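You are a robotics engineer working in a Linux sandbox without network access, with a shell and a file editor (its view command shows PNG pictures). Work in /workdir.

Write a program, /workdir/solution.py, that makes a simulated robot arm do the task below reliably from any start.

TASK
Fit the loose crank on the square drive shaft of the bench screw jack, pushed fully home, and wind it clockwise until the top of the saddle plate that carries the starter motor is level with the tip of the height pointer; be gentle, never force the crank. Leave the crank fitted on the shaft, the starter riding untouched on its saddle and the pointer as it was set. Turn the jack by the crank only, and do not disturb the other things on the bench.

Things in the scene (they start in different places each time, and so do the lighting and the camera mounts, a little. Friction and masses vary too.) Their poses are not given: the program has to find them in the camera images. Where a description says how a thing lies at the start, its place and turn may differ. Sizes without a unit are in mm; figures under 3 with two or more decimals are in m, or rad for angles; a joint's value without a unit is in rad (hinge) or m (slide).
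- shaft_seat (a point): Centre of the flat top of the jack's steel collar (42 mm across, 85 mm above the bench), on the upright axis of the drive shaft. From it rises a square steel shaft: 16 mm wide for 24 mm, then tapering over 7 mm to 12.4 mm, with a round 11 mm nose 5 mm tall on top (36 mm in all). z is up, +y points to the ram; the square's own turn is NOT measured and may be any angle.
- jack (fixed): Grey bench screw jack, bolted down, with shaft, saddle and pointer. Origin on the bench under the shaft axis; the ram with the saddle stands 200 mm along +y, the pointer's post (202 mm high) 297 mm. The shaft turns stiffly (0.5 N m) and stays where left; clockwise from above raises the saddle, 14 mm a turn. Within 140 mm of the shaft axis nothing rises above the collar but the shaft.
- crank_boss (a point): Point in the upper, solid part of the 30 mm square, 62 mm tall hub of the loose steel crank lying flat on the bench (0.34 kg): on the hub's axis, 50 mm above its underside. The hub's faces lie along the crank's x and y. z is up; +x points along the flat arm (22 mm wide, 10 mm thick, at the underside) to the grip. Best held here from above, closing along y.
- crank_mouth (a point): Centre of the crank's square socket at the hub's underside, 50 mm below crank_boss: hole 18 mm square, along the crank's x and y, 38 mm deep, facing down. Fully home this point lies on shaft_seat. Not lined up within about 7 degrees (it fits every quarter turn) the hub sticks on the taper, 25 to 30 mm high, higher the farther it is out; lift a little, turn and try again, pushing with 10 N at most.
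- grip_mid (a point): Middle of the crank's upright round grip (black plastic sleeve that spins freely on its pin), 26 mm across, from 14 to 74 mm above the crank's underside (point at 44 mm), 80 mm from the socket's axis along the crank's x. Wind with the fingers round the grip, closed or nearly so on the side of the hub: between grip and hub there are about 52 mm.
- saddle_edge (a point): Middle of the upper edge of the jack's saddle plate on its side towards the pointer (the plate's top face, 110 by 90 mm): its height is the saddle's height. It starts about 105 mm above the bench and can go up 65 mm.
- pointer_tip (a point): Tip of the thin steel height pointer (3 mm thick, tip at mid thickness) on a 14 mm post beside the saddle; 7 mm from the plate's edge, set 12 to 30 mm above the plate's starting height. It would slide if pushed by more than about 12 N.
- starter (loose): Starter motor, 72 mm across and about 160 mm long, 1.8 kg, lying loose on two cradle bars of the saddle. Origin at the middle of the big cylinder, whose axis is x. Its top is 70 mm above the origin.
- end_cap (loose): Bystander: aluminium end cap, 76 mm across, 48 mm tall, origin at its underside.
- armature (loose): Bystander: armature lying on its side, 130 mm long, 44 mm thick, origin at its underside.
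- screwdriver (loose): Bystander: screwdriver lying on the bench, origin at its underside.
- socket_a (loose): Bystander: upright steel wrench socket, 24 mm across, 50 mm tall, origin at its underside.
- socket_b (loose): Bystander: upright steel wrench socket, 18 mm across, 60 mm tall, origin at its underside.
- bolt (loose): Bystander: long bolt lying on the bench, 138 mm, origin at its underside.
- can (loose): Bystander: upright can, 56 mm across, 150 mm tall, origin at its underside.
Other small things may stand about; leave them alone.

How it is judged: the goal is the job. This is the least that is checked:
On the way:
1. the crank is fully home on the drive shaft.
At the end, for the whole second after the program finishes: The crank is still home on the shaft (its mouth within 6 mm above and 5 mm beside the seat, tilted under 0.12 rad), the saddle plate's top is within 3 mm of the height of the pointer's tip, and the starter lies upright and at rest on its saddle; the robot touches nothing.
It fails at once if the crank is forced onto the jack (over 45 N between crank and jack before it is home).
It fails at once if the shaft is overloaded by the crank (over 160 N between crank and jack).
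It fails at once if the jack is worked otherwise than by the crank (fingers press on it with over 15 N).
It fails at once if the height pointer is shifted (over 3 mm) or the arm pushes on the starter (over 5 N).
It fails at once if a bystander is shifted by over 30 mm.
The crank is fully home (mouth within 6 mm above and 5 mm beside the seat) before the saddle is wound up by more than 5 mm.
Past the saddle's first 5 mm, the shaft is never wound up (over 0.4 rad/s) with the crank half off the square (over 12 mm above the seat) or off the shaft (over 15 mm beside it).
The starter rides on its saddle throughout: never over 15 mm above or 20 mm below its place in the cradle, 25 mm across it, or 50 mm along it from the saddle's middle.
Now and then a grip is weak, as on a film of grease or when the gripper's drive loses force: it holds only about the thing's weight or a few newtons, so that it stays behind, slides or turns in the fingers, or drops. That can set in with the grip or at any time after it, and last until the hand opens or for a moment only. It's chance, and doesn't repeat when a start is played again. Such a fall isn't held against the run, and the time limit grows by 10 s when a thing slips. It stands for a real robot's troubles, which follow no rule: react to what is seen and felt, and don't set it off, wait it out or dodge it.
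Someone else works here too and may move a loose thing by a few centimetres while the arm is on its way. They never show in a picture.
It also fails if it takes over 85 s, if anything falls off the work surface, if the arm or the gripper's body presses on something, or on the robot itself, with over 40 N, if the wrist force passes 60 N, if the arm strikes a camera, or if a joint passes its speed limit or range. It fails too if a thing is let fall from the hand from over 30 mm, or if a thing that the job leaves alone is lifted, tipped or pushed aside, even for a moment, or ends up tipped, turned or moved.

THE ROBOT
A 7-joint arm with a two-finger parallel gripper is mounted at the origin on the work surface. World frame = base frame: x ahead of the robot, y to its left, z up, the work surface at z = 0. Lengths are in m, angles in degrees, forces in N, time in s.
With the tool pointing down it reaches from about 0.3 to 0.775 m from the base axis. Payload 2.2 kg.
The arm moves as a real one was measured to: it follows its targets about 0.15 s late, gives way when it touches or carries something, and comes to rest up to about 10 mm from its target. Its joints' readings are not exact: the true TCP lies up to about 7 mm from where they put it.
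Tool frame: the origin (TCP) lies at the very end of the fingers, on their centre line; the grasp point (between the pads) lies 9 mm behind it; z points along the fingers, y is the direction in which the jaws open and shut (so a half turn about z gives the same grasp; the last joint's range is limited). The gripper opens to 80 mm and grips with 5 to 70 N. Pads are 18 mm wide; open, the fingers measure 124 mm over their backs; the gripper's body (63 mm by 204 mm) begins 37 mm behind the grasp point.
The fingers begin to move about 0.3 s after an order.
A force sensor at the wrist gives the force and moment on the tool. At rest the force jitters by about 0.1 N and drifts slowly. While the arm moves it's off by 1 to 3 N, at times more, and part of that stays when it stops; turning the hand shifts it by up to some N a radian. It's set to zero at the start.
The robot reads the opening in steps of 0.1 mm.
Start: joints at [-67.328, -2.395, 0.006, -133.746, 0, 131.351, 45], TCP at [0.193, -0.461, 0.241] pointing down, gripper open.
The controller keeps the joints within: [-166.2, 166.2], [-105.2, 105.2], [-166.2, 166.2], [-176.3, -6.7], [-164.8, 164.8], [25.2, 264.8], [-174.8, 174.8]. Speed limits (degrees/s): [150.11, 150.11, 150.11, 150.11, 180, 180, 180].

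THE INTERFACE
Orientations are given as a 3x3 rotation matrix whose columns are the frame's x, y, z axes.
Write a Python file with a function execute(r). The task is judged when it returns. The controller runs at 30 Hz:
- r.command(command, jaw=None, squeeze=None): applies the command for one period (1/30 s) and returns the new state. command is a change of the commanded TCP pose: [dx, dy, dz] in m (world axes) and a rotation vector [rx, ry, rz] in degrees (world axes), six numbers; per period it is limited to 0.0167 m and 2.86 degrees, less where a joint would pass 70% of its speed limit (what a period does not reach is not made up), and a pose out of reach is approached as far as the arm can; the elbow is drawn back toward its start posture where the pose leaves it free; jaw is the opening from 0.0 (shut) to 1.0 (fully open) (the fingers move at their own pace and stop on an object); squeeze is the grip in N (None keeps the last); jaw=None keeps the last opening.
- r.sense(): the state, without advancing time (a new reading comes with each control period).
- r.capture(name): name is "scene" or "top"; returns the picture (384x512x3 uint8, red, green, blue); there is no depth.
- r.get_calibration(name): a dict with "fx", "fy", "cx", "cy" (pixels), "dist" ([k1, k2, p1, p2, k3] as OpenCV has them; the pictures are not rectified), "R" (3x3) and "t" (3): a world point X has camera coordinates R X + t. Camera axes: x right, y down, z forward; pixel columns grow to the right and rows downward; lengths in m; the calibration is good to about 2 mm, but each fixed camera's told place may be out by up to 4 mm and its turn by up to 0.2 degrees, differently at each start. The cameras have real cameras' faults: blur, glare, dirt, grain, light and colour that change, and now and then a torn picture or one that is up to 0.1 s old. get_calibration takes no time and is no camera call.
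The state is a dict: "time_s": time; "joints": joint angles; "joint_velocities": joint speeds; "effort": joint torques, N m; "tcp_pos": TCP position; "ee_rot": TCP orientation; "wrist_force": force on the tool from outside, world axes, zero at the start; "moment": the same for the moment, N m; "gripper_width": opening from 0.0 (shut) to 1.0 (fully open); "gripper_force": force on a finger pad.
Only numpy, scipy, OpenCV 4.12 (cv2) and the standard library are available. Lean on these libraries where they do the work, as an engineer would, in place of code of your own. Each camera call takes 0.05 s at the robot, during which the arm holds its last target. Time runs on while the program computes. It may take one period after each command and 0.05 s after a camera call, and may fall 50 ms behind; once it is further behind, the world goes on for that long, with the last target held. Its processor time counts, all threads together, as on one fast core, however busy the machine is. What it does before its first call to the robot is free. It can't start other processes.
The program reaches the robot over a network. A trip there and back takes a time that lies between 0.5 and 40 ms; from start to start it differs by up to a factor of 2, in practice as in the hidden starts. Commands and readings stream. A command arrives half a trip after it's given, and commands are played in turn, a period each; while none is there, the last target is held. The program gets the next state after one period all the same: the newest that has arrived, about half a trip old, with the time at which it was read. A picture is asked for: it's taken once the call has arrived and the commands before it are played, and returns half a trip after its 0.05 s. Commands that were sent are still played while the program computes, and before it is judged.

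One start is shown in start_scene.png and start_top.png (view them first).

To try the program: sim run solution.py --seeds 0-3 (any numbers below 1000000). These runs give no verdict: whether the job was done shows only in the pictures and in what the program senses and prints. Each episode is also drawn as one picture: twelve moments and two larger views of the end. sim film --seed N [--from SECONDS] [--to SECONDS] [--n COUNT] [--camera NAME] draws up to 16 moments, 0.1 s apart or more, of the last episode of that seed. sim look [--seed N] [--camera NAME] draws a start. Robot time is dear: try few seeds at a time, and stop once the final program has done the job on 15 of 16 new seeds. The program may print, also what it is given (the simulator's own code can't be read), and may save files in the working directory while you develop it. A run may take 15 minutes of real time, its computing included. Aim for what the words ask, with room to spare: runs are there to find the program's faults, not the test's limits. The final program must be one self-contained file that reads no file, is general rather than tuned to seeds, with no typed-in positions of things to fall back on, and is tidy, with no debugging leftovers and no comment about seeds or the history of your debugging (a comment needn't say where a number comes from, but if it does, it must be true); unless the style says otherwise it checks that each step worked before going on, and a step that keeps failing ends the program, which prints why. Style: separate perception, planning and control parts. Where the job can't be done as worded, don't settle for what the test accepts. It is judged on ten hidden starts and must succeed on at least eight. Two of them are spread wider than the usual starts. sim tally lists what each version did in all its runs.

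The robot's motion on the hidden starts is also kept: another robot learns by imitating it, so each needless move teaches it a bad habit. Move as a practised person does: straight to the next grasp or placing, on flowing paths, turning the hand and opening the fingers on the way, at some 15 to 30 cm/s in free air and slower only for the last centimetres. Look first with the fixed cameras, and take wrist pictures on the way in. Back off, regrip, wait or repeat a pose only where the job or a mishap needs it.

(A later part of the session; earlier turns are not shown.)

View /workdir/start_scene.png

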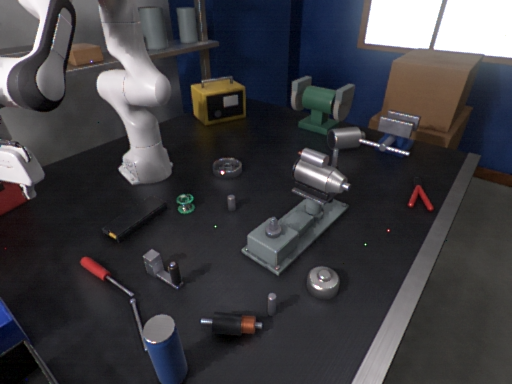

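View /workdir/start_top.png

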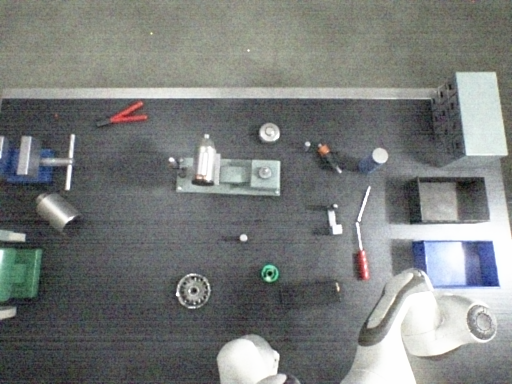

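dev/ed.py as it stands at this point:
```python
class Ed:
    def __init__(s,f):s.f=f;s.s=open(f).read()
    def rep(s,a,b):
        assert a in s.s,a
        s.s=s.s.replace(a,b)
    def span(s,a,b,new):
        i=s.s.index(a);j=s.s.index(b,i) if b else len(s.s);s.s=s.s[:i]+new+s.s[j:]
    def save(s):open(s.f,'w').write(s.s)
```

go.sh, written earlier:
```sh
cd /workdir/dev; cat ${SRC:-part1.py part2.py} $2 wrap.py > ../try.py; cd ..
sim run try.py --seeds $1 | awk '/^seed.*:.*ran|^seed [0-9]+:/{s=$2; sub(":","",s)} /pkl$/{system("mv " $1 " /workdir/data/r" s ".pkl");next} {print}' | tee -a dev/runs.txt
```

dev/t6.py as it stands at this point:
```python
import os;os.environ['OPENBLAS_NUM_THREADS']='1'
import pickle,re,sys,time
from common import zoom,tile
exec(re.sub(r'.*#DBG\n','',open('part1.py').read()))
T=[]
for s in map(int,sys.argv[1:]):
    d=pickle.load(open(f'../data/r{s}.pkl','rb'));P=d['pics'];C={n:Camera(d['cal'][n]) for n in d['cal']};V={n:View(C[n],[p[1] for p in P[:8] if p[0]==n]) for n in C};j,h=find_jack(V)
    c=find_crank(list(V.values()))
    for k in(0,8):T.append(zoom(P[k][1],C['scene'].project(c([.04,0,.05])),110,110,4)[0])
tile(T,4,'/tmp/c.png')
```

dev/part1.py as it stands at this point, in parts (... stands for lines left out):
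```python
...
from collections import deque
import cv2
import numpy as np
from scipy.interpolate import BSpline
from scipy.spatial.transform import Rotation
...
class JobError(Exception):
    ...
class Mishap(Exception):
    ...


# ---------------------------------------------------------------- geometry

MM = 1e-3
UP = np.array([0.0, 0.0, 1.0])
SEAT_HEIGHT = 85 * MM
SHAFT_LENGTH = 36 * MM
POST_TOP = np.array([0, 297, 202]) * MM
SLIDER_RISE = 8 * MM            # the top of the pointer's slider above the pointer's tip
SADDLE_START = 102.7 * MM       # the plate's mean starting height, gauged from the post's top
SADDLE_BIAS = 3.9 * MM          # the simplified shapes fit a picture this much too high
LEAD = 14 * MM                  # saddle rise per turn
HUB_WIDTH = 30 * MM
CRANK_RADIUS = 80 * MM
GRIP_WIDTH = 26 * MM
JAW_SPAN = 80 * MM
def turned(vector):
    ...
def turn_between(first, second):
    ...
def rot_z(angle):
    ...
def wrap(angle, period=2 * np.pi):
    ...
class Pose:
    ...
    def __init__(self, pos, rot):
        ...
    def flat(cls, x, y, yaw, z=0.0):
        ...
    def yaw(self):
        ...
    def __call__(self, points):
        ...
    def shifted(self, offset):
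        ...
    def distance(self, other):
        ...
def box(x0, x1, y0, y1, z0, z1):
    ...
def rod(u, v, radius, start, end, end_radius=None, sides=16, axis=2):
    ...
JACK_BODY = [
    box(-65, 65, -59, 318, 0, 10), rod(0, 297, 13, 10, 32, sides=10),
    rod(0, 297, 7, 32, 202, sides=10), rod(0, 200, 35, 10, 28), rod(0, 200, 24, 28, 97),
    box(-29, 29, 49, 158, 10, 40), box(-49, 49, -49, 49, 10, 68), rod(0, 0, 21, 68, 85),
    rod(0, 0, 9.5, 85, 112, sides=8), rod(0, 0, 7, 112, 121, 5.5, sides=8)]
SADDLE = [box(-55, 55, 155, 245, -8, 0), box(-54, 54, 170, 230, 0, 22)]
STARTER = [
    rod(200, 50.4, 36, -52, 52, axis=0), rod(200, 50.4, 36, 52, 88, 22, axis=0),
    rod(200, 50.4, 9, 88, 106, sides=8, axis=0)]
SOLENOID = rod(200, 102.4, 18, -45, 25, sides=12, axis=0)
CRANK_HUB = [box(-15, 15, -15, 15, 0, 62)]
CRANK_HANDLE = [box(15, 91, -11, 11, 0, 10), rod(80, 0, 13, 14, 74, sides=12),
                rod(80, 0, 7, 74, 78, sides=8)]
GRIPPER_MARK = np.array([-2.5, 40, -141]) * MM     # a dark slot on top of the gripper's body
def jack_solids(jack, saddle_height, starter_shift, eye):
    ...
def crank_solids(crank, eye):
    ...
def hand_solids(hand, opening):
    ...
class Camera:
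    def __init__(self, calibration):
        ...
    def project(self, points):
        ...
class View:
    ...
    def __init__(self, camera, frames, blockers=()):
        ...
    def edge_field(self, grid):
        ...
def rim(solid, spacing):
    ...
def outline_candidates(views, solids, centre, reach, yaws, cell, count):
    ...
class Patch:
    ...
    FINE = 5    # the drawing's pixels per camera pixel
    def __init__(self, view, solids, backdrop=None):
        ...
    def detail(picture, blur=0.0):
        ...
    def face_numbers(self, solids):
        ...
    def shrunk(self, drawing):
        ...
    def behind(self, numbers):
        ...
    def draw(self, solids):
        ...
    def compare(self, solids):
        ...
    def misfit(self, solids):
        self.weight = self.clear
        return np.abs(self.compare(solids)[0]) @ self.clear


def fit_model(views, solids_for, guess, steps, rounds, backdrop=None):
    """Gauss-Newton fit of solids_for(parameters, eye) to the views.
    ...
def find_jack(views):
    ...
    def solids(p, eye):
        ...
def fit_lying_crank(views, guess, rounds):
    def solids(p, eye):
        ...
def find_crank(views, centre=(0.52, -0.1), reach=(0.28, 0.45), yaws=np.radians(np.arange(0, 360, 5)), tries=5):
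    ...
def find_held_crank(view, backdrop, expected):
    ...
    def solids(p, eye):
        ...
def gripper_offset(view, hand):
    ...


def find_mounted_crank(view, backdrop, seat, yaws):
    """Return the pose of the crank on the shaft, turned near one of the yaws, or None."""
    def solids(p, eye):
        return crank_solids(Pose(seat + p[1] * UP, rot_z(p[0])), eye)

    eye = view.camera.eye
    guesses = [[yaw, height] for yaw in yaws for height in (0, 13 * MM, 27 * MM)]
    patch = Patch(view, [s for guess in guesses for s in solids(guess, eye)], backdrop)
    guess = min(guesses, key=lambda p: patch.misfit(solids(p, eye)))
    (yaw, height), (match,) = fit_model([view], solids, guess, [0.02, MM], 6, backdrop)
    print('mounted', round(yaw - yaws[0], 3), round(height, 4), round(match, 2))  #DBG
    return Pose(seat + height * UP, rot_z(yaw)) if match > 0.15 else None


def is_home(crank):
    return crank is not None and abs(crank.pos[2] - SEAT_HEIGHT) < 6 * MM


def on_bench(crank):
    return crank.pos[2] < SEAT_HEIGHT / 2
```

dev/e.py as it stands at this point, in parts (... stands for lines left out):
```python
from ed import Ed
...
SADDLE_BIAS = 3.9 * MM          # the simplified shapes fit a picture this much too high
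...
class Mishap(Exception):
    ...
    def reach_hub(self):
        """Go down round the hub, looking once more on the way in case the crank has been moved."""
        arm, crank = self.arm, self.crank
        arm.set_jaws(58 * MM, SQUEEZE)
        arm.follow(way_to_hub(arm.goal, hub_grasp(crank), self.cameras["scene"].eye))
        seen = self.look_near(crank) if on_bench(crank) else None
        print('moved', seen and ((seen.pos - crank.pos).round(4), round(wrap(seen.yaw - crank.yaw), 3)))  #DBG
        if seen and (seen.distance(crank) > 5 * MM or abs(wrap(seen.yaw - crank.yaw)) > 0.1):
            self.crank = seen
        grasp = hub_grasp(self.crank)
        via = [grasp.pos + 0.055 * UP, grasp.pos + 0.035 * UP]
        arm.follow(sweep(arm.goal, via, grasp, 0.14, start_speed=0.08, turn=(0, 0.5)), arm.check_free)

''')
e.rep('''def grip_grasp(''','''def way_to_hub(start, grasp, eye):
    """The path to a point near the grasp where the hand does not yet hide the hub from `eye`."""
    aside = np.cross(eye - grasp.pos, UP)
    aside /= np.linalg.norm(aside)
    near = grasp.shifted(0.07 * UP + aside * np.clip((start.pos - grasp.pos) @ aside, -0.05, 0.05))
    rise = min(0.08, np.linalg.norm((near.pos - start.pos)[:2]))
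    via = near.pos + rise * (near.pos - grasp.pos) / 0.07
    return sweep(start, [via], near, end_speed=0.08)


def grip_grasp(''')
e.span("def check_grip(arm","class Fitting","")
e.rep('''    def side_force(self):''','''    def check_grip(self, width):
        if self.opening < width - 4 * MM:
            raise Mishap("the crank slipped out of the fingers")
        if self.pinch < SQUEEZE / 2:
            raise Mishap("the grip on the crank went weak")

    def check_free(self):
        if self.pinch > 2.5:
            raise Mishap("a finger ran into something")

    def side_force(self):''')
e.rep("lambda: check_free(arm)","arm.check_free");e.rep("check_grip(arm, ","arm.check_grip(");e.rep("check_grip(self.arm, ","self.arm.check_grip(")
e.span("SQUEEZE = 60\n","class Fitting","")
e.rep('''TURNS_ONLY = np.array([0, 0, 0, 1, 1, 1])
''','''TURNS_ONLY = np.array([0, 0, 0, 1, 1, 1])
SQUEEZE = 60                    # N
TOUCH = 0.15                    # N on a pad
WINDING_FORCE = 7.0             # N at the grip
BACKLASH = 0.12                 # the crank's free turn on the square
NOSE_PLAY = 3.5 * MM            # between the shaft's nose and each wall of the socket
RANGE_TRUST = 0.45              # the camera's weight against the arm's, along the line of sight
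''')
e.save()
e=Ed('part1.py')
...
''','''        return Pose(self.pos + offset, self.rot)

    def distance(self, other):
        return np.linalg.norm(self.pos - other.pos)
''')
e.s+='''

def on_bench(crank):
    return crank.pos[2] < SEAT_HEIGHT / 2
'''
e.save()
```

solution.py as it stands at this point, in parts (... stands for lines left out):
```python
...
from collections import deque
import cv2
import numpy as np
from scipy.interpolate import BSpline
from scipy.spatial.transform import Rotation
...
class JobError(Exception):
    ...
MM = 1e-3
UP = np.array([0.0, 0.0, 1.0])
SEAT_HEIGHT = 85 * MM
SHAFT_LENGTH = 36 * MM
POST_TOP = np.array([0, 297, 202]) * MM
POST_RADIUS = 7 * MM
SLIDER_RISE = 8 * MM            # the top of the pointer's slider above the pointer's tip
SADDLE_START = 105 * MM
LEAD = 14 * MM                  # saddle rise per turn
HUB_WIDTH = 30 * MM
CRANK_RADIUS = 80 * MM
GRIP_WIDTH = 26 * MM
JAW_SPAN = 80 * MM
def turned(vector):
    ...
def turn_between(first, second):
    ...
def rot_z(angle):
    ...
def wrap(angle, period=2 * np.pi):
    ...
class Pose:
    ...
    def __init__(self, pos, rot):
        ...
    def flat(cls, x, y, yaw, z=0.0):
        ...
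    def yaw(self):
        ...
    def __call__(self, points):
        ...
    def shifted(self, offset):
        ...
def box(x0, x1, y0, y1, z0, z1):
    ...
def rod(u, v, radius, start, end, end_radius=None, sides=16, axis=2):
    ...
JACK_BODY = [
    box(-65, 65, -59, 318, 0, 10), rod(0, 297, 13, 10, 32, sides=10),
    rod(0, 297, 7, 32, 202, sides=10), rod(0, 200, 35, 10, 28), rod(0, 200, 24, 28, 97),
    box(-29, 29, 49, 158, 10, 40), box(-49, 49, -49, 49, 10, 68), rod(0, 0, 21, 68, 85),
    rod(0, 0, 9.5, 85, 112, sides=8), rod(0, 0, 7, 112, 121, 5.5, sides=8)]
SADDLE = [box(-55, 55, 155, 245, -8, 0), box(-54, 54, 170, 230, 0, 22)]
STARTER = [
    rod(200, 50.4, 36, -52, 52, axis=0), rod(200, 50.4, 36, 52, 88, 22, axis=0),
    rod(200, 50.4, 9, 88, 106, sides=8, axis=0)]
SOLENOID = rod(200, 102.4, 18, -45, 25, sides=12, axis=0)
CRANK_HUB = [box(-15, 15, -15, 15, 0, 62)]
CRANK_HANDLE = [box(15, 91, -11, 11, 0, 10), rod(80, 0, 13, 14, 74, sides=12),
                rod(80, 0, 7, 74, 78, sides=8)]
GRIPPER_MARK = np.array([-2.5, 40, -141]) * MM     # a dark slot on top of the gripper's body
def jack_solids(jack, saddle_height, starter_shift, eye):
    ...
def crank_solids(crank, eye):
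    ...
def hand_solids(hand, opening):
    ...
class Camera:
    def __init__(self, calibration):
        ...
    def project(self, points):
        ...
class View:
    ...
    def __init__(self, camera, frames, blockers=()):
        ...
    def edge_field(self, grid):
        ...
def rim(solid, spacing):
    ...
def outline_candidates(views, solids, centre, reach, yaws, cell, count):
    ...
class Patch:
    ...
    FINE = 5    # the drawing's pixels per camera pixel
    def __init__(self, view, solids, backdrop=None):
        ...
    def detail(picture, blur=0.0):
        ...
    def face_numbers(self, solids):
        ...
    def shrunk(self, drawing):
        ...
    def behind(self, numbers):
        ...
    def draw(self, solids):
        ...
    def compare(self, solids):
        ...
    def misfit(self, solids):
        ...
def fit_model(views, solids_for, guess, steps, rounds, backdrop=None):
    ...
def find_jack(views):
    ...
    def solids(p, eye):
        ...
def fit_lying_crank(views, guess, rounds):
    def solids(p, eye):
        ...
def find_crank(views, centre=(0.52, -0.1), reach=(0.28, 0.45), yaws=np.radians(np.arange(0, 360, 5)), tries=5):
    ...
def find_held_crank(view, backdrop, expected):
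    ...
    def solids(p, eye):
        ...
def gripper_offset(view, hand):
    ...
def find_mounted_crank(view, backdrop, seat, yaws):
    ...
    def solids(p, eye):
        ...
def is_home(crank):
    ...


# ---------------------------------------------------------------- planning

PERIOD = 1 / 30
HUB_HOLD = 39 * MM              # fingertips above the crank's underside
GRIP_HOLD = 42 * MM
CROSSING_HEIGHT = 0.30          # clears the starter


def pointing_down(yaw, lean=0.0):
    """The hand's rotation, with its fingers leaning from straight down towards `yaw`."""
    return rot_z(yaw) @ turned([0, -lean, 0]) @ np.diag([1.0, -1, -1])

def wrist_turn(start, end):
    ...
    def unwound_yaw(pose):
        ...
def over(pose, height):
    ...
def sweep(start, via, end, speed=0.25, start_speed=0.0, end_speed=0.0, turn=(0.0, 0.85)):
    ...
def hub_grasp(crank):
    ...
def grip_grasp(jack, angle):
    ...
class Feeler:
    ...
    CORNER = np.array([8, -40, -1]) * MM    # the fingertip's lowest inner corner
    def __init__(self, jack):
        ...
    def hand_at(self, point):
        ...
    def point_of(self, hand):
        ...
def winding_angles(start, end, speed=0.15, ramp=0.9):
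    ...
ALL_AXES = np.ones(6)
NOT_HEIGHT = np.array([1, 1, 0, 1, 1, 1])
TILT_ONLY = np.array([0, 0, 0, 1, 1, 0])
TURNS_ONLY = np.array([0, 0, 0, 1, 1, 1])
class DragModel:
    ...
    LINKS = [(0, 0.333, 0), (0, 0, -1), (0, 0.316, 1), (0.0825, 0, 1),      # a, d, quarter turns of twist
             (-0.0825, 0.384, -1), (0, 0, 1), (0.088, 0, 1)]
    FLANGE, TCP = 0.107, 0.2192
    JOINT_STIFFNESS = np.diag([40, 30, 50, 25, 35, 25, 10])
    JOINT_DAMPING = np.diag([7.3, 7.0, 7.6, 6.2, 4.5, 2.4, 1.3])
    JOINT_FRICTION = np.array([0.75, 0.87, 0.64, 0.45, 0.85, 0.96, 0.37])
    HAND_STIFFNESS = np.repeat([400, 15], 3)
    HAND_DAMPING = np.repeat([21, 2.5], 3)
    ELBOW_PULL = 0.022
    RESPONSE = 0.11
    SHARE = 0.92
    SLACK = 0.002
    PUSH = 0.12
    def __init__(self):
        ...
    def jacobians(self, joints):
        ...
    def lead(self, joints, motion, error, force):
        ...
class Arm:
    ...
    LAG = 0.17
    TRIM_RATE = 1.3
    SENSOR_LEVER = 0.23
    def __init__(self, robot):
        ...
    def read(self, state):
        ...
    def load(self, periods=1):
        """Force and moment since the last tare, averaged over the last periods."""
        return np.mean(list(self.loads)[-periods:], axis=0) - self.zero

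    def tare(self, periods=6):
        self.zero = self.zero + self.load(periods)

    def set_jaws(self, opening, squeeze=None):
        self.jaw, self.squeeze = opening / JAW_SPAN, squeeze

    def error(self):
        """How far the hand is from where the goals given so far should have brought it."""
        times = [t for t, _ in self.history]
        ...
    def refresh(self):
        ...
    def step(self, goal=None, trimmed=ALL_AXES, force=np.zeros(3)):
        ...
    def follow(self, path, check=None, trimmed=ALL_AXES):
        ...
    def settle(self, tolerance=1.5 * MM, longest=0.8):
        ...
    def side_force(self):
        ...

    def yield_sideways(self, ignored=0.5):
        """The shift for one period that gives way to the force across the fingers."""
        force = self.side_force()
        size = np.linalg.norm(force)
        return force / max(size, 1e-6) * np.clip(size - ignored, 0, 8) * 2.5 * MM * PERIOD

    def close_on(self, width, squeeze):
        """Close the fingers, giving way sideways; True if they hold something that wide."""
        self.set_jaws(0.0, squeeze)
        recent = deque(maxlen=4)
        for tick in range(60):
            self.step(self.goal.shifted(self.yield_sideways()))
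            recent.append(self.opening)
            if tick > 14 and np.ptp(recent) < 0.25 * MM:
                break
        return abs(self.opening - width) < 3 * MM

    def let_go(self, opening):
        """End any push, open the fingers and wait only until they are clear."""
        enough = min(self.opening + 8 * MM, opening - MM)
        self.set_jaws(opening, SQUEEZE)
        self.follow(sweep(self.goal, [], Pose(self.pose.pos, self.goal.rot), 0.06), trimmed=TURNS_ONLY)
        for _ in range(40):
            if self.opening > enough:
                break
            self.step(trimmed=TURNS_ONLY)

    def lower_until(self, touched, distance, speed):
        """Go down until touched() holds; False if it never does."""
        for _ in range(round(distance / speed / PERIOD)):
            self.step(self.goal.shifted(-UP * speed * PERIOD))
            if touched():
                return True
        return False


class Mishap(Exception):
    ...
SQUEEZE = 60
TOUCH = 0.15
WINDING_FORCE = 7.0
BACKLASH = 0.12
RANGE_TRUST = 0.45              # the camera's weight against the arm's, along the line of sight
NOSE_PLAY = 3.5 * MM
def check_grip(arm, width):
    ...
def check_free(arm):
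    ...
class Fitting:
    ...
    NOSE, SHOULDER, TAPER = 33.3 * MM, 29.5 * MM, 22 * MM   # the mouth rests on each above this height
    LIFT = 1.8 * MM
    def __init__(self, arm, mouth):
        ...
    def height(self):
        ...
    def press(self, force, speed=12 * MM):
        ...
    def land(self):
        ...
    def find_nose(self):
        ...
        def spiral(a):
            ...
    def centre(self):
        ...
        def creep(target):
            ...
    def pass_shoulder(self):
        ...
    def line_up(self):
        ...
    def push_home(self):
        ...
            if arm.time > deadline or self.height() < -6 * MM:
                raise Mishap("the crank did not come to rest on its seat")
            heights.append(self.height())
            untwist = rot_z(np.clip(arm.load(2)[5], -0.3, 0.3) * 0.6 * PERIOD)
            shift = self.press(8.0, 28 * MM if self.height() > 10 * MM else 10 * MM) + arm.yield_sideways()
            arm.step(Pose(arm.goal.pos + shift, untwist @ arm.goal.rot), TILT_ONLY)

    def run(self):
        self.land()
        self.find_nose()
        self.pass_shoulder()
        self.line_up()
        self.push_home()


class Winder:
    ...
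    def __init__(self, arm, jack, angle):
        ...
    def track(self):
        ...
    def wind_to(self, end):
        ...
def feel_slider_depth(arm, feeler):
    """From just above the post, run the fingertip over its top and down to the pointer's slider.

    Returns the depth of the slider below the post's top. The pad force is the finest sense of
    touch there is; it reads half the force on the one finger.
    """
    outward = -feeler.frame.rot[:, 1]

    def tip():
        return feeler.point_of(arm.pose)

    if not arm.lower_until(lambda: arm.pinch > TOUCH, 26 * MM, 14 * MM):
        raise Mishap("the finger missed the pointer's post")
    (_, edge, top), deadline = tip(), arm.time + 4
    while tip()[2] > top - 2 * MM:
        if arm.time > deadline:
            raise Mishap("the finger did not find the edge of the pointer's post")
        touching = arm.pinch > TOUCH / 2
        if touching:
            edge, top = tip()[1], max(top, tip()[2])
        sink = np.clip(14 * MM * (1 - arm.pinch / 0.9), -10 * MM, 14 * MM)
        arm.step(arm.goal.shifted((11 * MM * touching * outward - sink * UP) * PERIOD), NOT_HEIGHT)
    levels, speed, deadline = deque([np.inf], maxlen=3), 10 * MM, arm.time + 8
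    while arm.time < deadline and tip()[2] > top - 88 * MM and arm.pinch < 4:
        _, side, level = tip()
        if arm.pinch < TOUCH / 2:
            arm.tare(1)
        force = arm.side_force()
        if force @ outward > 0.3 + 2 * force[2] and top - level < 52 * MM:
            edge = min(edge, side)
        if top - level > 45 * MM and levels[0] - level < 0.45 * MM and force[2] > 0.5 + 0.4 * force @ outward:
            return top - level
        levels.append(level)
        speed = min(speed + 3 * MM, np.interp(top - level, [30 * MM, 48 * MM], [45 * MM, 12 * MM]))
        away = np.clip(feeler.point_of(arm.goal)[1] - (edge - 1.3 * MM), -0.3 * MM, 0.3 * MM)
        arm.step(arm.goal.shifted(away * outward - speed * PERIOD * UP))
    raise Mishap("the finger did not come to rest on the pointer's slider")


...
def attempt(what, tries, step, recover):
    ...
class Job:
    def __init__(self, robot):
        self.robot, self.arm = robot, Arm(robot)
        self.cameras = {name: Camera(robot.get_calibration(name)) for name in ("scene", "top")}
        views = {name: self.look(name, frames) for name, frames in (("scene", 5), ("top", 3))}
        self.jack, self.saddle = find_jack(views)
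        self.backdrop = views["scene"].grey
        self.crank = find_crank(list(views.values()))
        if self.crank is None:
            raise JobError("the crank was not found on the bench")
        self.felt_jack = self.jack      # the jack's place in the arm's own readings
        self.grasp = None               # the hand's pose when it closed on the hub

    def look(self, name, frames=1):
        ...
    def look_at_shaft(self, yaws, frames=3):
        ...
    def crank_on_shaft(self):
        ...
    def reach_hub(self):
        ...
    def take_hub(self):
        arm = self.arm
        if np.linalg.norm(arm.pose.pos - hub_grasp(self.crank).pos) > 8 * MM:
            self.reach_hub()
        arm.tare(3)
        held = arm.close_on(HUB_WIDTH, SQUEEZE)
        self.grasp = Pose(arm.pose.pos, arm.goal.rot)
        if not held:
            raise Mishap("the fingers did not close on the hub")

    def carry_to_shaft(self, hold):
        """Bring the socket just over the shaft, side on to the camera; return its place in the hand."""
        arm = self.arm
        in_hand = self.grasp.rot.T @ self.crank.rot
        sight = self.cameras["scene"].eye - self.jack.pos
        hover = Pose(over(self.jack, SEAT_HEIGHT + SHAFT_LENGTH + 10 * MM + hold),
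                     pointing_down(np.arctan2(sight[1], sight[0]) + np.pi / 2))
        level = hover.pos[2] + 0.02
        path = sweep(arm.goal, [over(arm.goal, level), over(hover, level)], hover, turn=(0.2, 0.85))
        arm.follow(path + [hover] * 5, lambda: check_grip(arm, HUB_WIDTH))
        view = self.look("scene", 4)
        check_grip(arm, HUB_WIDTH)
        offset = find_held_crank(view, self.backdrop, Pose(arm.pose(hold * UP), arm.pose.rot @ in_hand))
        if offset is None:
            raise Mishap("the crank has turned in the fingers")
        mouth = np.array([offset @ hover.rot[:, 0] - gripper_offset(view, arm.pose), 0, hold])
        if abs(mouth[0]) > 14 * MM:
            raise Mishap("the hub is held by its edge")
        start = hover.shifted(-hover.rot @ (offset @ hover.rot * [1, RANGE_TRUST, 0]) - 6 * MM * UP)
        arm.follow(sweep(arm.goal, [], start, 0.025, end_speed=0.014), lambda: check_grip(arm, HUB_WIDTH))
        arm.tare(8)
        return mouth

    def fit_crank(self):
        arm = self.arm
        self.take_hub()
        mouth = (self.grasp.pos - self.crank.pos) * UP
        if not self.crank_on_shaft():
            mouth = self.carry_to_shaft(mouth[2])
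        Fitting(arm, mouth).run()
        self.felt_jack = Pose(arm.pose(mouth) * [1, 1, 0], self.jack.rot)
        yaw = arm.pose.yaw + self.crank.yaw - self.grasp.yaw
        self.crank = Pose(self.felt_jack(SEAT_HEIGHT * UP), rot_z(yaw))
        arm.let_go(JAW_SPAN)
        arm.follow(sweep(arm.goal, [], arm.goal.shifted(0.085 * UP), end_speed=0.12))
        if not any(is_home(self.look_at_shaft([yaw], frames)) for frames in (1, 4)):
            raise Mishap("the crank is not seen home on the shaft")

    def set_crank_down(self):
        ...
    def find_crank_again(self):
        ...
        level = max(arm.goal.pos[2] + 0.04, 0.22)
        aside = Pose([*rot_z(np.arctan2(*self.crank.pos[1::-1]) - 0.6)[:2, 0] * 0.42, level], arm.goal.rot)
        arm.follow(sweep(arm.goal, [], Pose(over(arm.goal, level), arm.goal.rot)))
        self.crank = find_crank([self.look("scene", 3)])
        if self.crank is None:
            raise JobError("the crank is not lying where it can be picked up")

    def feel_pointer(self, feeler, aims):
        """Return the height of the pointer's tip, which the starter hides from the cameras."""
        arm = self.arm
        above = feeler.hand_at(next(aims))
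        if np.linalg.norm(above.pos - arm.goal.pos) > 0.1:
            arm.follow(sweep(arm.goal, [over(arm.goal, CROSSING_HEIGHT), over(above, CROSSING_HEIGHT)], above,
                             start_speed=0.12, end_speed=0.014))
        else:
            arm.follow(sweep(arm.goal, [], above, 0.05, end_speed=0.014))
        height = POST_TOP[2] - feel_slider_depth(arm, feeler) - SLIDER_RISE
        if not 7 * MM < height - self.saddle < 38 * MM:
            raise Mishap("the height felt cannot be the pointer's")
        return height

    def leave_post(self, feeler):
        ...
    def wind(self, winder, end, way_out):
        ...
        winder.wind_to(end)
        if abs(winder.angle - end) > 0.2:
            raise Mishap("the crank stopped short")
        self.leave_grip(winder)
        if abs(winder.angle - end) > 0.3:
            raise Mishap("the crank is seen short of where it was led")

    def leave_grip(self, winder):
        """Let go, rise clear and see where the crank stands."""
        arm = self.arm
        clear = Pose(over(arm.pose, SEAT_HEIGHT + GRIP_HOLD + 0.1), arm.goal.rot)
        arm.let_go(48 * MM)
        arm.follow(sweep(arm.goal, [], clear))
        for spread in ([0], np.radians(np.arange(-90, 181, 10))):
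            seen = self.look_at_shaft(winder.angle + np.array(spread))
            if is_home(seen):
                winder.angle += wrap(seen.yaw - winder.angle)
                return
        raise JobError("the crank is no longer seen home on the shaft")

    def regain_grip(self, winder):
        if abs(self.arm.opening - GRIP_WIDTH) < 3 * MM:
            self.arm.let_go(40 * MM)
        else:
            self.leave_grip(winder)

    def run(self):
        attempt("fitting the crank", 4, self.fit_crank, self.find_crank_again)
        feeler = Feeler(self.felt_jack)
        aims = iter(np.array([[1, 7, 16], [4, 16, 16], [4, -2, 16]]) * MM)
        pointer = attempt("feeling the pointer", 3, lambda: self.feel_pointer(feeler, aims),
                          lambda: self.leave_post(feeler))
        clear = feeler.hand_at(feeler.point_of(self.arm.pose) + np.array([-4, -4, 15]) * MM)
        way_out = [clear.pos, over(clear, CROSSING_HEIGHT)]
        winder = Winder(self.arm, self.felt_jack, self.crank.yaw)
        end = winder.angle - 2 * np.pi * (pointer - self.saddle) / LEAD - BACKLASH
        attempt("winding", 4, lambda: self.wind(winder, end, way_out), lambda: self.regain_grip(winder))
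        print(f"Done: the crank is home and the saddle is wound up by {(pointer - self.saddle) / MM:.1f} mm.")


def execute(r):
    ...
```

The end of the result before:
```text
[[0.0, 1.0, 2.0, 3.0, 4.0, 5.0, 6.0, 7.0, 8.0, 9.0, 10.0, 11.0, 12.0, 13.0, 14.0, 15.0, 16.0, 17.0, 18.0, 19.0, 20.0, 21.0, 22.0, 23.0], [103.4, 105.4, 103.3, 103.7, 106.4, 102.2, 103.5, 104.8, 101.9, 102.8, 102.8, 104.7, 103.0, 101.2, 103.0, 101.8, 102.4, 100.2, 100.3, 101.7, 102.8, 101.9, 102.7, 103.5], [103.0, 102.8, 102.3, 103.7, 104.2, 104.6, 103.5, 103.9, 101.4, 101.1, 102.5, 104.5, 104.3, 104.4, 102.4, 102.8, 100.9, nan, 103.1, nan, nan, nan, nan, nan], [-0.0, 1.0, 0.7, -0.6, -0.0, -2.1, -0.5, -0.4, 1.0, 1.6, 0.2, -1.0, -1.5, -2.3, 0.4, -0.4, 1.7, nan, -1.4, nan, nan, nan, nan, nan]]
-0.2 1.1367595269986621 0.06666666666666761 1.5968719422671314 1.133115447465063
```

```bash
cd /workdir/dev && cat > t8.py <<'E'
import os;os.environ['OPENBLAS_NUM_THREADS']='1'
import pickle,re,sys,time
exec(re.sub(r'.*#DBG\n','',open('part1.py').read()))
np.set_printoptions(precision=1,suppress=True,linewidth=170)
H={0:103,1:102.8,2:102.3,3:103.7,4:104.2,5:104.6,6:103.5,7:103.9,8:101.4,9:101.1,10:102.5,11:104.5,12:104.3,13:104.4,14:102.4,15:102.8,16:100.9,18:103.1}
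from multiprocessing import Pool
B0=list(JACK_BODY)
def tb(g):return [box(-65,65,-60,317,g,12),rod(0,297,13,12,32,sides=10),B0[2],rod(0,200,36,12,31),rod(0,200,24,31,97),box(-28.5,28.5,49,157,12,44),box(-48.5,48.5,-48.5,48.5,12,70),rod(0,0,21,71,85)]+B0[8:]
def w(a):
    s,src=a
    d=pickle.load(open(f'../data/{src}{s}.pkl','rb'));V={n:View(Camera(d['cal'][n]),d[n] if src=='s' else [p[1] for p in d['pics'][:8] if p[0]==n]) for n in d['cal']};JACK_BODY[:]=B0;j,h=find_jack(V);out=[102.7+(h/MM-102.7)/.4]
    for B in(B0,tb(0),tb(3)):
        JACK_BODY[:]=B
        for vs in([V['scene']],list(V.values())):
            out.append(fit_model(vs,lambda p,e:jack_solids(Pose.flat(*p[:3]),p[3],p[4],e),[*j.pos[:2],j.yaw,.107,0],[MM,MM,.004,MM,2*MM],10)[0][3]/MM)
    return np.array(out)-H[s]
with Pool(4) as P:R=np.array(P.map(w,[(s,k) for k in 'sr' for s in H]))
h=np.array(list(H.values())*2);h-=h.mean()
for r in R.T:
    print('%.1f %.2f corr %.2f'%(r.mean(),r.std(),np.corrcoef(r+h,h)[0,1]),r-r.mean())
E
python3 t8.py
```

```text
0.1 1.59 corr 0.25 [ 0.3  2.5  0.9 -0.   2.1 -2.5 -0.1  0.8  0.4  1.6  0.2  0.1 -1.4 -3.3  0.5 -1.1  1.4 -2.9  0.9  2.6  0.9  0.1  2.  -2.7 -0.5  1.   0.5  1.8  0.3 -0.1 -1.6 -2.8  0.7
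 -1.4  1.3 -2.5]
4.0 1.66 corr 0.03 [-0.6  0.5  1.  -0.2  0.2 -2.5 -1.3  0.9  0.7  3.7  0.8 -0.3 -1.2 -1.8  0.8 -1.2  1.9 -2.7  0.4  0.7  0.9 -0.2  2.3 -2.7 -1.3  0.6  0.8  3.8  1.3 -0.4 -1.4 -2.7  1.
 -1.4  1.9 -2.6]
4.2 1.23 corr 0.37 [-0.8  0.3  0.4 -0.   1.9 -2.3 -0.9 -0.   0.4  2.4  0.9 -0.2 -0.9 -1.4  0.6 -0.5  1.6 -1.9 -0.5  0.4  0.4  0.1  1.9 -2.4 -1.2  0.   0.3  2.4  1.  -0.  -0.8 -1.5  0.7
 -0.5  1.7 -1.8]
5.6 1.26 corr 0.33 [ 0.   0.2  0.2 -0.7  1.  -1.4 -0.1  0.5  0.2  3.6  1.  -0.5 -0.  -1.5 -0.1 -1.   1.5 -1.8 -0.1  0.5 -0.2 -0.7  1.2 -1.5 -0.8  0.5  0.3  3.6  0.7 -0.6 -1.2 -1.9  0.4
 -1.   1.5 -1.6]
4.3 1.27 corr 0.31 [-0.6  0.5  0.3 -0.1  1.4 -2.4 -0.8 -0.1  0.3  3.   0.8 -0.2 -0.8 -1.   0.6 -0.5  1.8 -1.8 -0.1  0.6  0.3  0.1  1.5 -2.5 -1.1 -0.1 -0.1  2.9  0.5 -0.2 -0.8 -1.5  0.7
 -0.5  1.9 -1.8]
4.9 1.40 corr 0.12 [-0.1  0.9 -0.6 -0.3 -0.4 -1.6 -0.8 -0.3 -0.3  4.3  0.4  0.1 -0.2 -1.3  0.4 -0.4  2.  -1.9 -0.2  1.1  0.3  0.  -1.3 -1.9 -0.7 -0.6  0.4  4.4 -0.  -0.5 -0.2 -1.9  1.
 -0.6  2.1 -1.1]
4.2 1.22 corr 0.36 [-0.7  0.5  0.2  0.   1.5 -2.3 -0.7 -0.2  0.   2.6  0.7 -0.2 -0.7 -1.1  0.6 -0.4  1.9 -1.8 -0.3  0.7  0.3  0.1  1.5 -2.5 -1.  -0.2 -0.1  2.7  0.6 -0.1 -0.7 -1.6  0.7
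 -0.4  2.  -1.7]
```

```bash
cd /workdir/dev && cat > xver.py <<'E'

_run = Job.run
def _verify(job):
    _run(job); arm = job.arm; f = job.feeler; print('job time', arm.time)
    jack = job.felt_jack.shifted(f.frame.rot[:, 1] * (f.edge + 7 * MM)); rot = pointing_down(jack.yaw - np.radians(30), np.radians(58)) @ rot_z(np.pi); corner = np.array([8, 0, -1]) * MM
    at = lambda *p: Pose(jack(np.array(p) * MM) - rot @ corner, rot)
    def touch(d):
        ok = arm.lower_until(lambda: arm.pinch > 0.4, d * MM, 7 * MM); return arm.pose(corner)[2] / MM if ok else np.nan
    arm.set_jaws(.002); arm.follow(sweep(arm.goal, [[*arm.goal.pos[:2], .33], at(0, 297, 320).pos], at(0, 297, 300), turn=(.3, .85)))
    h = job.pointer / MM; arm.follow(sweep(arm.goal, [at(-85, 285, 300).pos, at(-85, 265, h + 12).pos], at(-51, 242, h + 9), .15))
    plates = []
    for x, y in ((-51, 242), (-49, 240)):
        arm.follow(sweep(arm.goal, [], at(x, y, (plates[0] + 4) if plates else h + 8), .05) ); plates.append(touch(18))
    arm.follow(sweep(arm.goal, [at(-85, 265, h + 22).pos], at(-85, 300, 225), .15)); arm.set_jaws(.08); corner = np.array([8, -42, -1]) * MM
    arm.follow(sweep(arm.goal, [at(0, 297, 225).pos], at(0, 297, 212), .08)); top = touch(20)
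    print('VERIFY plate-pointer', (np.array(plates) - top + 202 - h).round(1), 'true start', (job.saddle / MM + np.array(plates) - top + 202 - h).round(1))
    arm.follow(sweep(arm.goal, [], at(-10, 305, 240), .08))
Job.run = _verify
E
bash go.sh 5,9,13,16 xver.py
```

```text
undefined {'crank_on_shaft'}
```

```bash
cd /workdir/dev && cat > e.py <<'E'
from ed import Ed
e=Ed('part1.py')
e.rep('''        return np.abs(self.compare(solids)[0]) @ self.clear
''','''        return np.abs(self.compare(solids)[0]) @ self.clear

    def backdrop_misfit(self):
        return np.abs(self.seen - self.detail(self.backdrop).ravel()) @ self.clear
''')
e.span("    (yaw, height), (match,) = fit_model","def is_home",'''    (yaw, height), _ = fit_model([view], solids, guess, [0.02, MM], 6, backdrop)
    found = solids([yaw, height], eye)
    patch = Patch(view, found, backdrop)
    print('mounted', round(yaw - yaws[0], 3), round(height, 4), round(patch.misfit(found) / patch.backdrop_misfit(), 2), round(_[0], 2))  #DBG
    present = patch.misfit(found) < patch.backdrop_misfit()
    return Pose(seat + height * UP, rot_z(yaw)) if present else None


''')
e.s+='''

def on_square(crank):
    return not on_bench(crank) and crank.pos[2] < SEAT_HEIGHT + SQUARE_LENGTH
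'''
e.rep("SHAFT_LENGTH = 36","SQUARE_LENGTH = 24 * MM\nSHAFT_LENGTH = 36")
e.save()
e=Ed('part2.py')
e.span("    def lower_until","\n\nclass Fitting","")
e.rep("            self.step(trimmed=TURNS_ONLY)\n\n\n\n","            self.step(trimmed=TURNS_ONLY)\n\n\n")
e.rep('''    def check_grip(''','''    def follow_until(self, path, done):
        """Stop on the path as soon as done() holds; False if it never does."""
        for pose in path:
            self.step(pose)
            if done():
                return True
        return False

    def check_grip(''')
e.rep('''    if not arm.lower_until(lambda: arm.pinch > TOUCH, 26 * MM, 14 * MM):''','''    descent = [arm.goal.shifted(-depth * UP) for depth in np.arange(0, 26 * MM, FEELING_SPEED * PERIOD)]
    if not arm.follow_until(descent[1:], lambda: arm.pinch > TOUCH):''')
e.rep("np.clip(14 * MM * (1 - arm.pinch / 0.9), -10 * MM, 14 * MM)","FEELING_SPEED * np.clip(1 - arm.pinch / 0.9, -0.7, 1)")
e.rep("end_speed=0.014","end_speed=FEELING_SPEED")
e.rep("WINDING_FORCE = ","FEELING_SPEED = 14 * MM         # per s\nWINDING_FORCE = ")
e.rep('''    def run(self):
        self.land()''','''    def get_onto_square(self):
        self.land()''')
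e.rep('''        self.line_up()
        self.push_home()
''','''        self.line_up()
''')
e.rep('''    def set_jaws(self, opening, squeeze=None):''','''    def set_jaws(self, opening, squeeze=SQUEEZE):''')
e.rep("def close_on(self, width, squeeze)","def close_on(self, width)");e.rep("self.set_jaws(0.0, squeeze)","self.set_jaws(0.0)")
e.rep(", SQUEEZE)",")")
e.rep('''        self.grasp = None               # the hand's pose when it closed on the hub
''','''        self.grasp = None               # the hand's pose when it closed on the hub
        self.place = self.crank         # where the crank last lay on the bench
''')
e.rep("np.linalg.norm(arm.pose.pos - hub_grasp(self.crank).pos) > 8 * MM:\n            self.reach_hub()\n","arm.pose.distance(hub_grasp(self.crank)) > 10 * MM:\n            self.reach_hub()\n        if on_bench(self.crank):\n            self.place = self.crank\n")
e.span("    def fit_crank","    def feel_pointer",'''    def note_shaft(self, mouth, turn_in_hand):
        """With the socket on the square, the hand's pose tells where crank and jack are."""
        self.crank = Pose(self.arm.pose(mouth), rot_z(self.arm.pose.yaw + turn_in_hand))
        self.felt_jack = Pose(over(self.crank, 0), self.jack.rot)

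    def fit_crank(self):
        arm = self.arm
        self.take_hub()
        hold, turn_in_hand = self.grasp.pos[2] - self.crank.pos[2], self.crank.yaw - self.grasp.yaw
        mouth = hold * UP if on_square(self.crank) else self.carry_to_shaft(hold)
        fitting = Fitting(arm, mouth)
        fitting.get_onto_square()
        self.note_shaft(mouth, turn_in_hand)
        fitting.push_home()
        print('aim error', ((arm.pose(mouth) - self.aim[0]) @ self.aim[1] / MM)[:2].round(1), 'from jack', ((arm.pose(mouth) - self.jack.pos) / MM)[:2].round(1))  #DBG
        self.note_shaft(mouth, turn_in_hand)
        arm.let_go(JAW_SPAN)
        arm.follow(sweep(arm.goal, [], arm.goal.shifted(0.085 * UP), end_speed=0.12))
        if not any(is_home(self.look_at_shaft([self.crank.yaw], frames)) for frames in (1, 4)):
            raise Mishap("the crank is not seen home on the shaft")

    def set_crank_down(self):
        """Take a badly held crank back to its place on the bench."""
        arm = self.arm
        arm.set_jaws(0.0, 15)       # lets the bench turn a drooping crank level
        arm.tare()
        arm.follow_until(way_back(arm.goal, self.place),
                         lambda: arm.opening < HUB_WIDTH / 2 or arm.load()[2] > 10)

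    def recover_crank(self):
        """Get the crank out of the hand without dropping it, and see where it is."""
        arm = self.arm
        if arm.jaw == 0 and arm.opening > HUB_WIDTH / 2 and not on_square(self.crank):
            if abs(arm.opening - HUB_WIDTH) < 2 * MM and arm.pose.distance(self.grasp) < 8 * MM:
                arm.set_jaws(44 * MM)       # it has not left its place: grip afresh
                arm.follow(sweep(arm.goal, [], self.grasp) + [self.grasp] * 8)
                return
            self.set_crank_down()
        arm.let_go(58 * MM)
        arm.follow(sweep(arm.goal, [], Pose(over(arm.goal, LOOKING_HEIGHT), arm.goal.rot)))
        self.crank = (self.look_near(self.place) or self.look_at_shaft(np.radians(np.arange(0, 360, 10)))
                      or find_crank([self.look("scene", 4)]))
        print('refound', self.crank and self.crank.pos.round(3), arm.time)  #DBG
        if self.crank is None:
            raise JobError("the crank is neither on the shaft nor lying flat on the bench")

''')
e.rep("CROSSING_HEIGHT = ","LOOKING_HEIGHT = 0.225          # lets the scene camera see the shaft under the hand\nCROSSING_HEIGHT = ")
e.rep('''def grip_grasp(''','''def way_back(start, place):
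    """The path that lays the crank down at `place`, trailing a handle that may be hanging down."""
    end = hub_grasp(place)
    if start.distance(end) < 0.06:
        return sweep(start, [], end, 0.06)
    trailing = end.shifted(place.rot @ [0.05, 0, 0.06])
    via = [over(start, LOOKING_HEIGHT), over(trailing, LOOKING_HEIGHT)] if start.distance(end) > 0.14 else []
    return (sweep(start, via, trailing, end_speed=0.06, turn=(0.25, 0.85))
            + sweep(trailing, [end.pos + place.rot @ [0.01, 0, 0.035]], end, 0.06, start_speed=0.06))


def grip_grasp(''')
e.span("    def leave_grip","    def run(self):\n        attempt",'''    def leave_grip(self, winder, doubt=0):
        """Let go, rise clear and see where the crank stands, within `doubt` degrees of the count."""
        arm = self.arm
        clear = Pose(over(arm.pose, LOOKING_HEIGHT), arm.goal.rot)
        arm.let_go(48 * MM)
        arm.follow(sweep(arm.goal, [], clear))
        for spread in (doubt, 120):
            seen = self.look_at_shaft(winder.angle + np.radians(np.arange(-spread, spread + 1, 10)))
            if is_home(seen):
                winder.angle += wrap(seen.yaw - winder.angle)
                return
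        raise JobError("the crank is no longer seen home on the shaft")

    def regain_grip(self, winder):
        if abs(self.arm.opening - GRIP_WIDTH) < 1.5 * MM:
            self.arm.let_go(40 * MM)
        else:
            self.leave_grip(winder, 40)

''')
e.save()
e=Ed('xver.py');e.rep("arm.lower_until(lambda: arm.pinch > 0.4, d * MM, 7 * MM)","arm.follow_until(sweep(arm.goal, [], arm.goal.shifted(-d * MM * UP), .007, .007, .007), lambda: arm.pinch > 0.4)");e.save()
E
python3 e.py; cat > t9.py <<'E'
import os;os.environ['OPENBLAS_NUM_THREADS']='1'
import pickle,re,sys,time
exec(open('part1.py').read())
for s in range(4,16):
    d=pickle.load(open(f'../data/r{s}.pkl','rb'));P=d['pics'];C={n:Camera(d['cal'][n]) for n in d['cal']};V={n:View(C[n],[p[1] for p in P[:8] if p[0]==n]) for n in C};j,h=find_jack(V)
    print('seed',s,len(P))
    for Q in(P[8:9],P[-4:-3],P[-3:]):
        st=Q[-1][2];v=View(C['scene'],[q[1] for q in Q],hand_solids(Pose(st['tcp_pos'],st['ee_rot']),st['gripper_width']*.08));t=time.time();find_mounted_crank(v,V['scene'].grey,j(SEAT_HEIGHT*UP),np.radians(np.arange(0,360,10)))
print(time.time()-t)
E
python3 t9.py | paste - - - - -
```

```text
seen saddle 106.3	seed 4 17	mounted 1.06 0.0284 2.37 0.3	mounted 0.631 0.0011 0.7 0.39	mounted 1.763 0.0026 0.75 0.32
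seen saddle 102.0	seed 5 17	mounted 4.177 0.037 0.96 0.12	mounted 0.537 -0.003 0.79 0.3	mounted 5.203 -0.0016 0.57 0.51
seen saddle 103.1	seed 6 17	mounted 1.611 0.0154 1.39 0.19	mounted 1.082 -0.0004 0.58 0.44	mounted 5.265 0.0001 0.57 0.44
seen saddle 105.0	seed 7 17	mounted 1.418 0.0292 4.23 0.35	mounted 1.958 0.0012 0.6 0.41	mounted 2.453 0.0023 0.58 0.48
seen saddle 102.0	seed 8 17	mounted 5.397 0.0238 4.55 0.35	mounted 2.066 0.0024 0.71 0.35	mounted 2.556 0.0015 0.59 0.5
seen saddle 103.0	seed 9 17	mounted 2.141 -0.0021 0.83 0.18	mounted 0.806 0.0027 0.52 0.51	mounted 2.686 0.0025 0.57 0.57
seen saddle 102.9	seed 10 17	mounted 1.307 0.0297 2.63 0.21	mounted 2.649 0.0025 0.72 0.36	mounted 0.394 0.0182 0.81 0.22
seen saddle 104.5	seed 11 17	mounted 1.27 0.0128 1.04 0.28	mounted 0.671 -0.0 0.65 0.36	mounted 1.422 0.0004 0.57 0.5
seen saddle 102.8	seed 12 17	mounted 4.477 0.0307 4.54 0.42	mounted 0.672 -0.0027 0.53 0.59	mounted 0.145 -0.001 0.65 0.44
seen saddle 101.7	seed 13 17	mounted 1.759 0.0269 0.98 0.28	mounted 0.667 -0.0016 0.51 0.57	mounted 5.729 -0.0007 0.47 0.56
seen saddle 103.2	seed 14 17	mounted 1.9 0.0036 1.21 0.3	mounted 0.322 0.0004 0.66 0.3	mounted 1.919 0.0027 0.6 0.43
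seen saddle 101.5	seed 15 17	mounted 3.106 0.028 1.2 0.03	mounted 1.233 -0.0003 0.69 0.49	mounted 0.19 -0.0005 0.74 0.37
0.3152902126312256
```

```bash
cd /workdir/dev && cat > e.py <<'E'
from ed import Ed
e=Ed('part1.py')
e.rep('''        return np.abs(self.seen - self.detail(self.backdrop).ravel()) @ self.clear
''','''        empty = self.detail(self.backdrop).ravel()
        return min(np.abs(self.seen - gain * empty) @ self.clear for gain in np.arange(0.3, 1.3, 0.1))
''')
e.span("    eye = view.camera.eye\n    guesses","def is_home",'''    def likeliest(guesses):
        patch = Patch(view, [s for guess in guesses for s in solids(guess, view.camera.eye)], backdrop)
        misfits = [patch.misfit(solids(guess, view.camera.eye)) for guess in guesses]
        return guesses[np.argmin(misfits)], min(misfits) / (patch.backdrop_misfit() + 1e-6)

    starts = [likeliest([[yaw, height] for yaw in yaws])[0] for height in (0, 20 * MM)]
    (yaw, height), misfit = likeliest([fit_model([view], solids, start, [0.02, MM], 5, backdrop)[0]
                                       for start in starts])
    print('mounted', round(yaw - yaws[0], 3), round(height, 4), round(misfit, 2))  #DBG
    return Pose(seat + height * UP, rot_z(yaw)) if misfit < 0.96 else None


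''')
e.save()
E
python3 e.py; python3 t9.py | paste - - - - -
```

```text
seen saddle 106.3	seed 4 17	mounted 1.297 0.0215 2.1	mounted 0.631 0.0011 0.72	mounted 1.763 0.0026 0.83
seen saddle 102.0	seed 5 17	mounted 3.411 0.0245 1.02	mounted 0.537 -0.003 0.82	mounted 5.205 -0.0016 0.64
seen saddle 103.1	seed 6 17	mounted 1.752 0.0058 1.43	mounted 1.082 -0.0004 0.66	mounted 5.261 -0.0001 0.62
seen saddle 105.0	seed 7 17	mounted 1.455 0.0235 4.31	mounted 1.957 0.0013 0.86	mounted 2.453 0.0023 0.76
seen saddle 102.0	seed 8 17	mounted 5.382 0.0208 4.14	mounted 0.666 0.0234 0.86	mounted 2.564 0.0016 0.68
seen saddle 103.0	seed 9 17	mounted 2.137 -0.002 1.16	mounted 0.81 0.0027 0.59	mounted 2.682 0.0025 0.64
seen saddle 102.9	seed 10 17	mounted 1.305 0.0234 2.57	mounted 2.647 0.0025 0.81	mounted 0.439 0.0058 0.75
seen saddle 104.5	seed 11 17	mounted 1.384 0.0034 1.63	mounted 0.671 -0.0 0.77	mounted 1.422 0.0004 0.63
seen saddle 102.8	seed 12 17	mounted 1.037 0.0232 1.61	mounted 0.672 -0.0027 0.56	mounted 0.152 -0.0007 0.7
seen saddle 101.7	seed 13 17	mounted 1.91 0.0201 1.11	mounted 0.666 -0.0015 0.6	mounted 5.733 -0.0006 0.52
seen saddle 103.2	seed 14 17	mounted 1.9 0.0036 1.18	mounted 0.322 0.0004 0.81	mounted 1.919 0.0027 0.71
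seen saddle 101.5	seed 15 17	mounted 5.387 0.0004 2.06	mounted 1.233 -0.0003 0.74	mounted 0.19 -0.0005 0.76
0.22318220138549805
```

```bash
cd /workdir/dev && cat > e.py <<'E'
from ed import Ed
e=Ed('part1.py')
e.rep("misfit < 0.96","misfit < 1")
e.span("def is_home","def on_bench",'''def looks_home(crank):
    """A picture tells a seated crank from one stuck high up; the last millimetres are felt."""
    return crank is not None and abs(crank.pos[2] - SEAT_HEIGHT) < 10 * MM


''')
e.save()
e=Ed('part2.py');e.rep("is_home","looks_home");e.save()
E
python3 e.py; bash go.sh 5,9,13,16 xver.py
```

```text
undefined {'find_crank_again'}
```

```bash
cd /workdir/dev && sed -i 's/self.find_crank_again/self.recover_crank/' part2.py; bash go.sh 5,9,13,16 xver.py
```

```text
seed 5: ran (68.93 s, 1.02 s of it while the program computed)
  peaks (forces smoothed over 0.04 s; joint_speed as a share of its limit): {'wrist_N': 24.7, 'joint_speed': 0.3}
  printed:
    seen saddle 102.0
    [[0.49, 0.81], [0.14, 0.44]]
    [[0.39, 0.9]]
    moved (array([ 0.0021, -0.0017,  0.    ]), np.float64(0.036))
    droop 0.002 0.37
    held [-0.0039  0.0187  0.    ] [-0.0024  0.      0.0381] 9.375
    touch 0.0391 10.2
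    While fitting the crank: the socket did not find the shaft's nose
    [[0.42, 0.83]]
    refound [ 0.584 -0.284  0.   ] 23.025
    [[0.05, 0.51]]
    [[0.04, 0.35], [0.05, 0.31]]
    moved None
    droop 0.001 0.43
    held [-0.0057  0.0015  0.    ] [-0.0042  0.      0.0378] 29.3833
    touch 0.03 30.9
    spiral 0.0
    rest 0.0299 31.0
    centred 32.5
    rest 0.0294 33.0
    seated -0.0005 35.0667
    aim error [-0.4  3.1] from jack [ 2.1 -1.5]
    mounted 0.003 0.0009 0.84
    post [1.6 7.4 7.4] 40.0583
    edge -2.0 8.1 41.3583
    slider [  1.2  -2.9 -52.1] -2.0 0.2 [ 0.3 -0.   0.4] 43.7583
    pointer 0.1338 saddle 0.1024
    ANGLE 39.3
    short -0.019 56.325
    mounted 0.053 -0.002 0.74
    Done: the crank is home and the saddle is wound up by 31.4 mm.
    job time 58.1167
    VERIFY plate-pointer [-2.8 -0.8] true start [ 99.6 101.6]
seed 9: ran (45.32 s, 0.85 s of it while the program computed)
  peaks (forces smoothed over 0.04 s; joint_speed as a share of its limit): {'wrist_N': 14.16, 'joint_speed': 0.37}; upsets: ['crank was moved 22 mm at 2.9 s']
  printed:
    seen saddle 103.0
    [[0.5, 0.8], [0.15, 0.48]]
    [[0.34, 0.7]]
    moved (array([-0.0194, -0.01  ,  0.    ]), np.float64(-0.012))
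    droop 0.012 0.62
    held [ 0.0003 -0.0097  0.    ] [-0.0027  0.      0.0381] 8.3833
    touch 0.0294 9.875
    spiral 0.0
    rest 0.0294 9.9
    seated 0.0006 12.7417
    aim error [ 0.6 -0.1] from jack [-0.3 -4.9]
    mounted -0.028 0.0018 0.57
    post [1.6 7.8 7.7] 17.4583
    edge -1.2 7.9 18.825
    slider [  0.6  -3.3 -60.8] -1.2 0.9 [ 0.  -1.   0.9] 22.0583
    pointer 0.1253 saddle 0.1028
    ANGLE 35.7
    short -0.085 32.3917
    mounted 0.022 0.0024 0.74
    Done: the crank is home and the saddle is wound up by 22.5 mm.
    job time 34.1667
    VERIFY plate-pointer [-1.5 -1. ] true start [101.3 101.8]
seed 13: ran (75.38 s, 1.54 s of it while the program computed)
  peaks (forces smoothed over 0.04 s; joint_speed as a share of its limit): {'wrist_N': 15.32, 'joint_speed': 0.3}; upsets: ['crank was moved 32 mm at 3.1 s']
  printed:
    seen saddle 101.7
    [[0.59, 0.86], [0.16, 0.49]]
    [[0.43, 0.88]]
    moved (array([-0.0176, -0.0272,  0.    ]), np.float64(-0.0))
    While fitting the crank: the grip on the crank went weak
    droop 0.009 0.55
    held [-0.0019 -0.0075  0.    ] [-0.0021  0.      0.0389] 10.0417
    touch 0.0322 11.3417
    spiral 0.0
    rest 0.0323 11.4
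    centred 13.8083
    rest 0.0295 14.6
    While fitting the crank: the crank did not come to rest on its seat
    [[0.32, 0.29]]
    [[0.28, 0.29], [0.04, 0.2]]
    mounted 0.604 0.0067 0.75
    refound [0.532 0.113 0.092] 22.8083
    moved None
    touch 0.0067 24.9083
    spiral 0.0
    rest 0.0067 24.9
    While fitting the crank: the crank did not come to rest on its seat
    [[0.31, 0.28]]
    [[0.25, 0.29], [0.02, 0.22]]
    mounted 0.658 0.0039 0.78
    refound [0.532 0.113 0.089] 32.1
    moved None
    touch 0.0039 34.1583
    spiral 0.0
    rest 0.0039 34.2
    seated 0.0035 36.825
    aim error [ 0.6 -2.1] from jack [ 1.  -0.8]
    mounted -0.022 0.0041 0.78
    post [2.5 8.  7.6] 41.7
    edge -3.8 7.8 43.0333
    slider [  1.   -5.2 -52.9] -3.8 0.6 [ 0.3 -0.3  0.7] 45.4333
    pointer 0.1333 saddle 0.1023
    ANGLE -44.0
    While winding: the crank slipped out of the fingers
    mounted 0.809 0.0017 0.8
    short -0.058 62.2417
    mounted -0.009 0.01 0.74
    mounted 2.262 0.0078 0.47
    Done: the crank is home and the saddle is wound up by 31.0 mm.
    job time 64.15
    VERIFY plate-pointer [-1.6  0.7] true start [100.7 103. ]
seed 16: ran (45.03 s, 0.87 s of it while the program computed)
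  peaks (forces smoothed over 0.04 s; joint_speed as a share of its limit): {'wrist_N': 12.58, 'joint_speed': 0.32}; upsets: ['crank was moved 20 mm at 3.0 s']
  printed:
    seen saddle 102.2
    [[0.66, 0.82], [0.31, 0.48]]
    [[0.5, 0.82]]
    moved (array([ 0.0202, -0.0047,  0.    ]), np.float64(0.012))
    droop 0.005 0.52
    held [-0.0015 -0.004   0.    ] [-0.0005  0.      0.038 ] 8.275
    touch 0.0292 9.7333
    spiral 0.0
    rest 0.0292 9.7
    seated 0.0009 11.6333
    aim error [0.4 0.1] from jack [ 2.3 -0.8]
    mounted 0.007 0.0005 0.85
    post [2.  8.1 7.6] 16.4167
    edge -1.6 7.8 17.75
    slider [  0.7  -3.2 -55.8] -1.6 1.2 [ 0.2 -0.9  1.1] 20.55
    pointer 0.1304 saddle 0.1025
    ANGLE 39.2
    short -0.103 32.1833
    mounted 0.075 -0.0002 0.82
    Done: the crank is home and the saddle is wound up by 27.9 mm.
    job time 33.975
    VERIFY plate-pointer [-1.5 -0.9] true start [101.  101.6]
seed 5 drawn, picture: /workdir/pics/film_73_5.png
seed 9 drawn, picture: /workdir/pics/film_73_9.png
seed 13 drawn, picture: /workdir/pics/film_73_13.png
seed 16 drawn, picture: /workdir/pics/film_73_16.png
4 run
```

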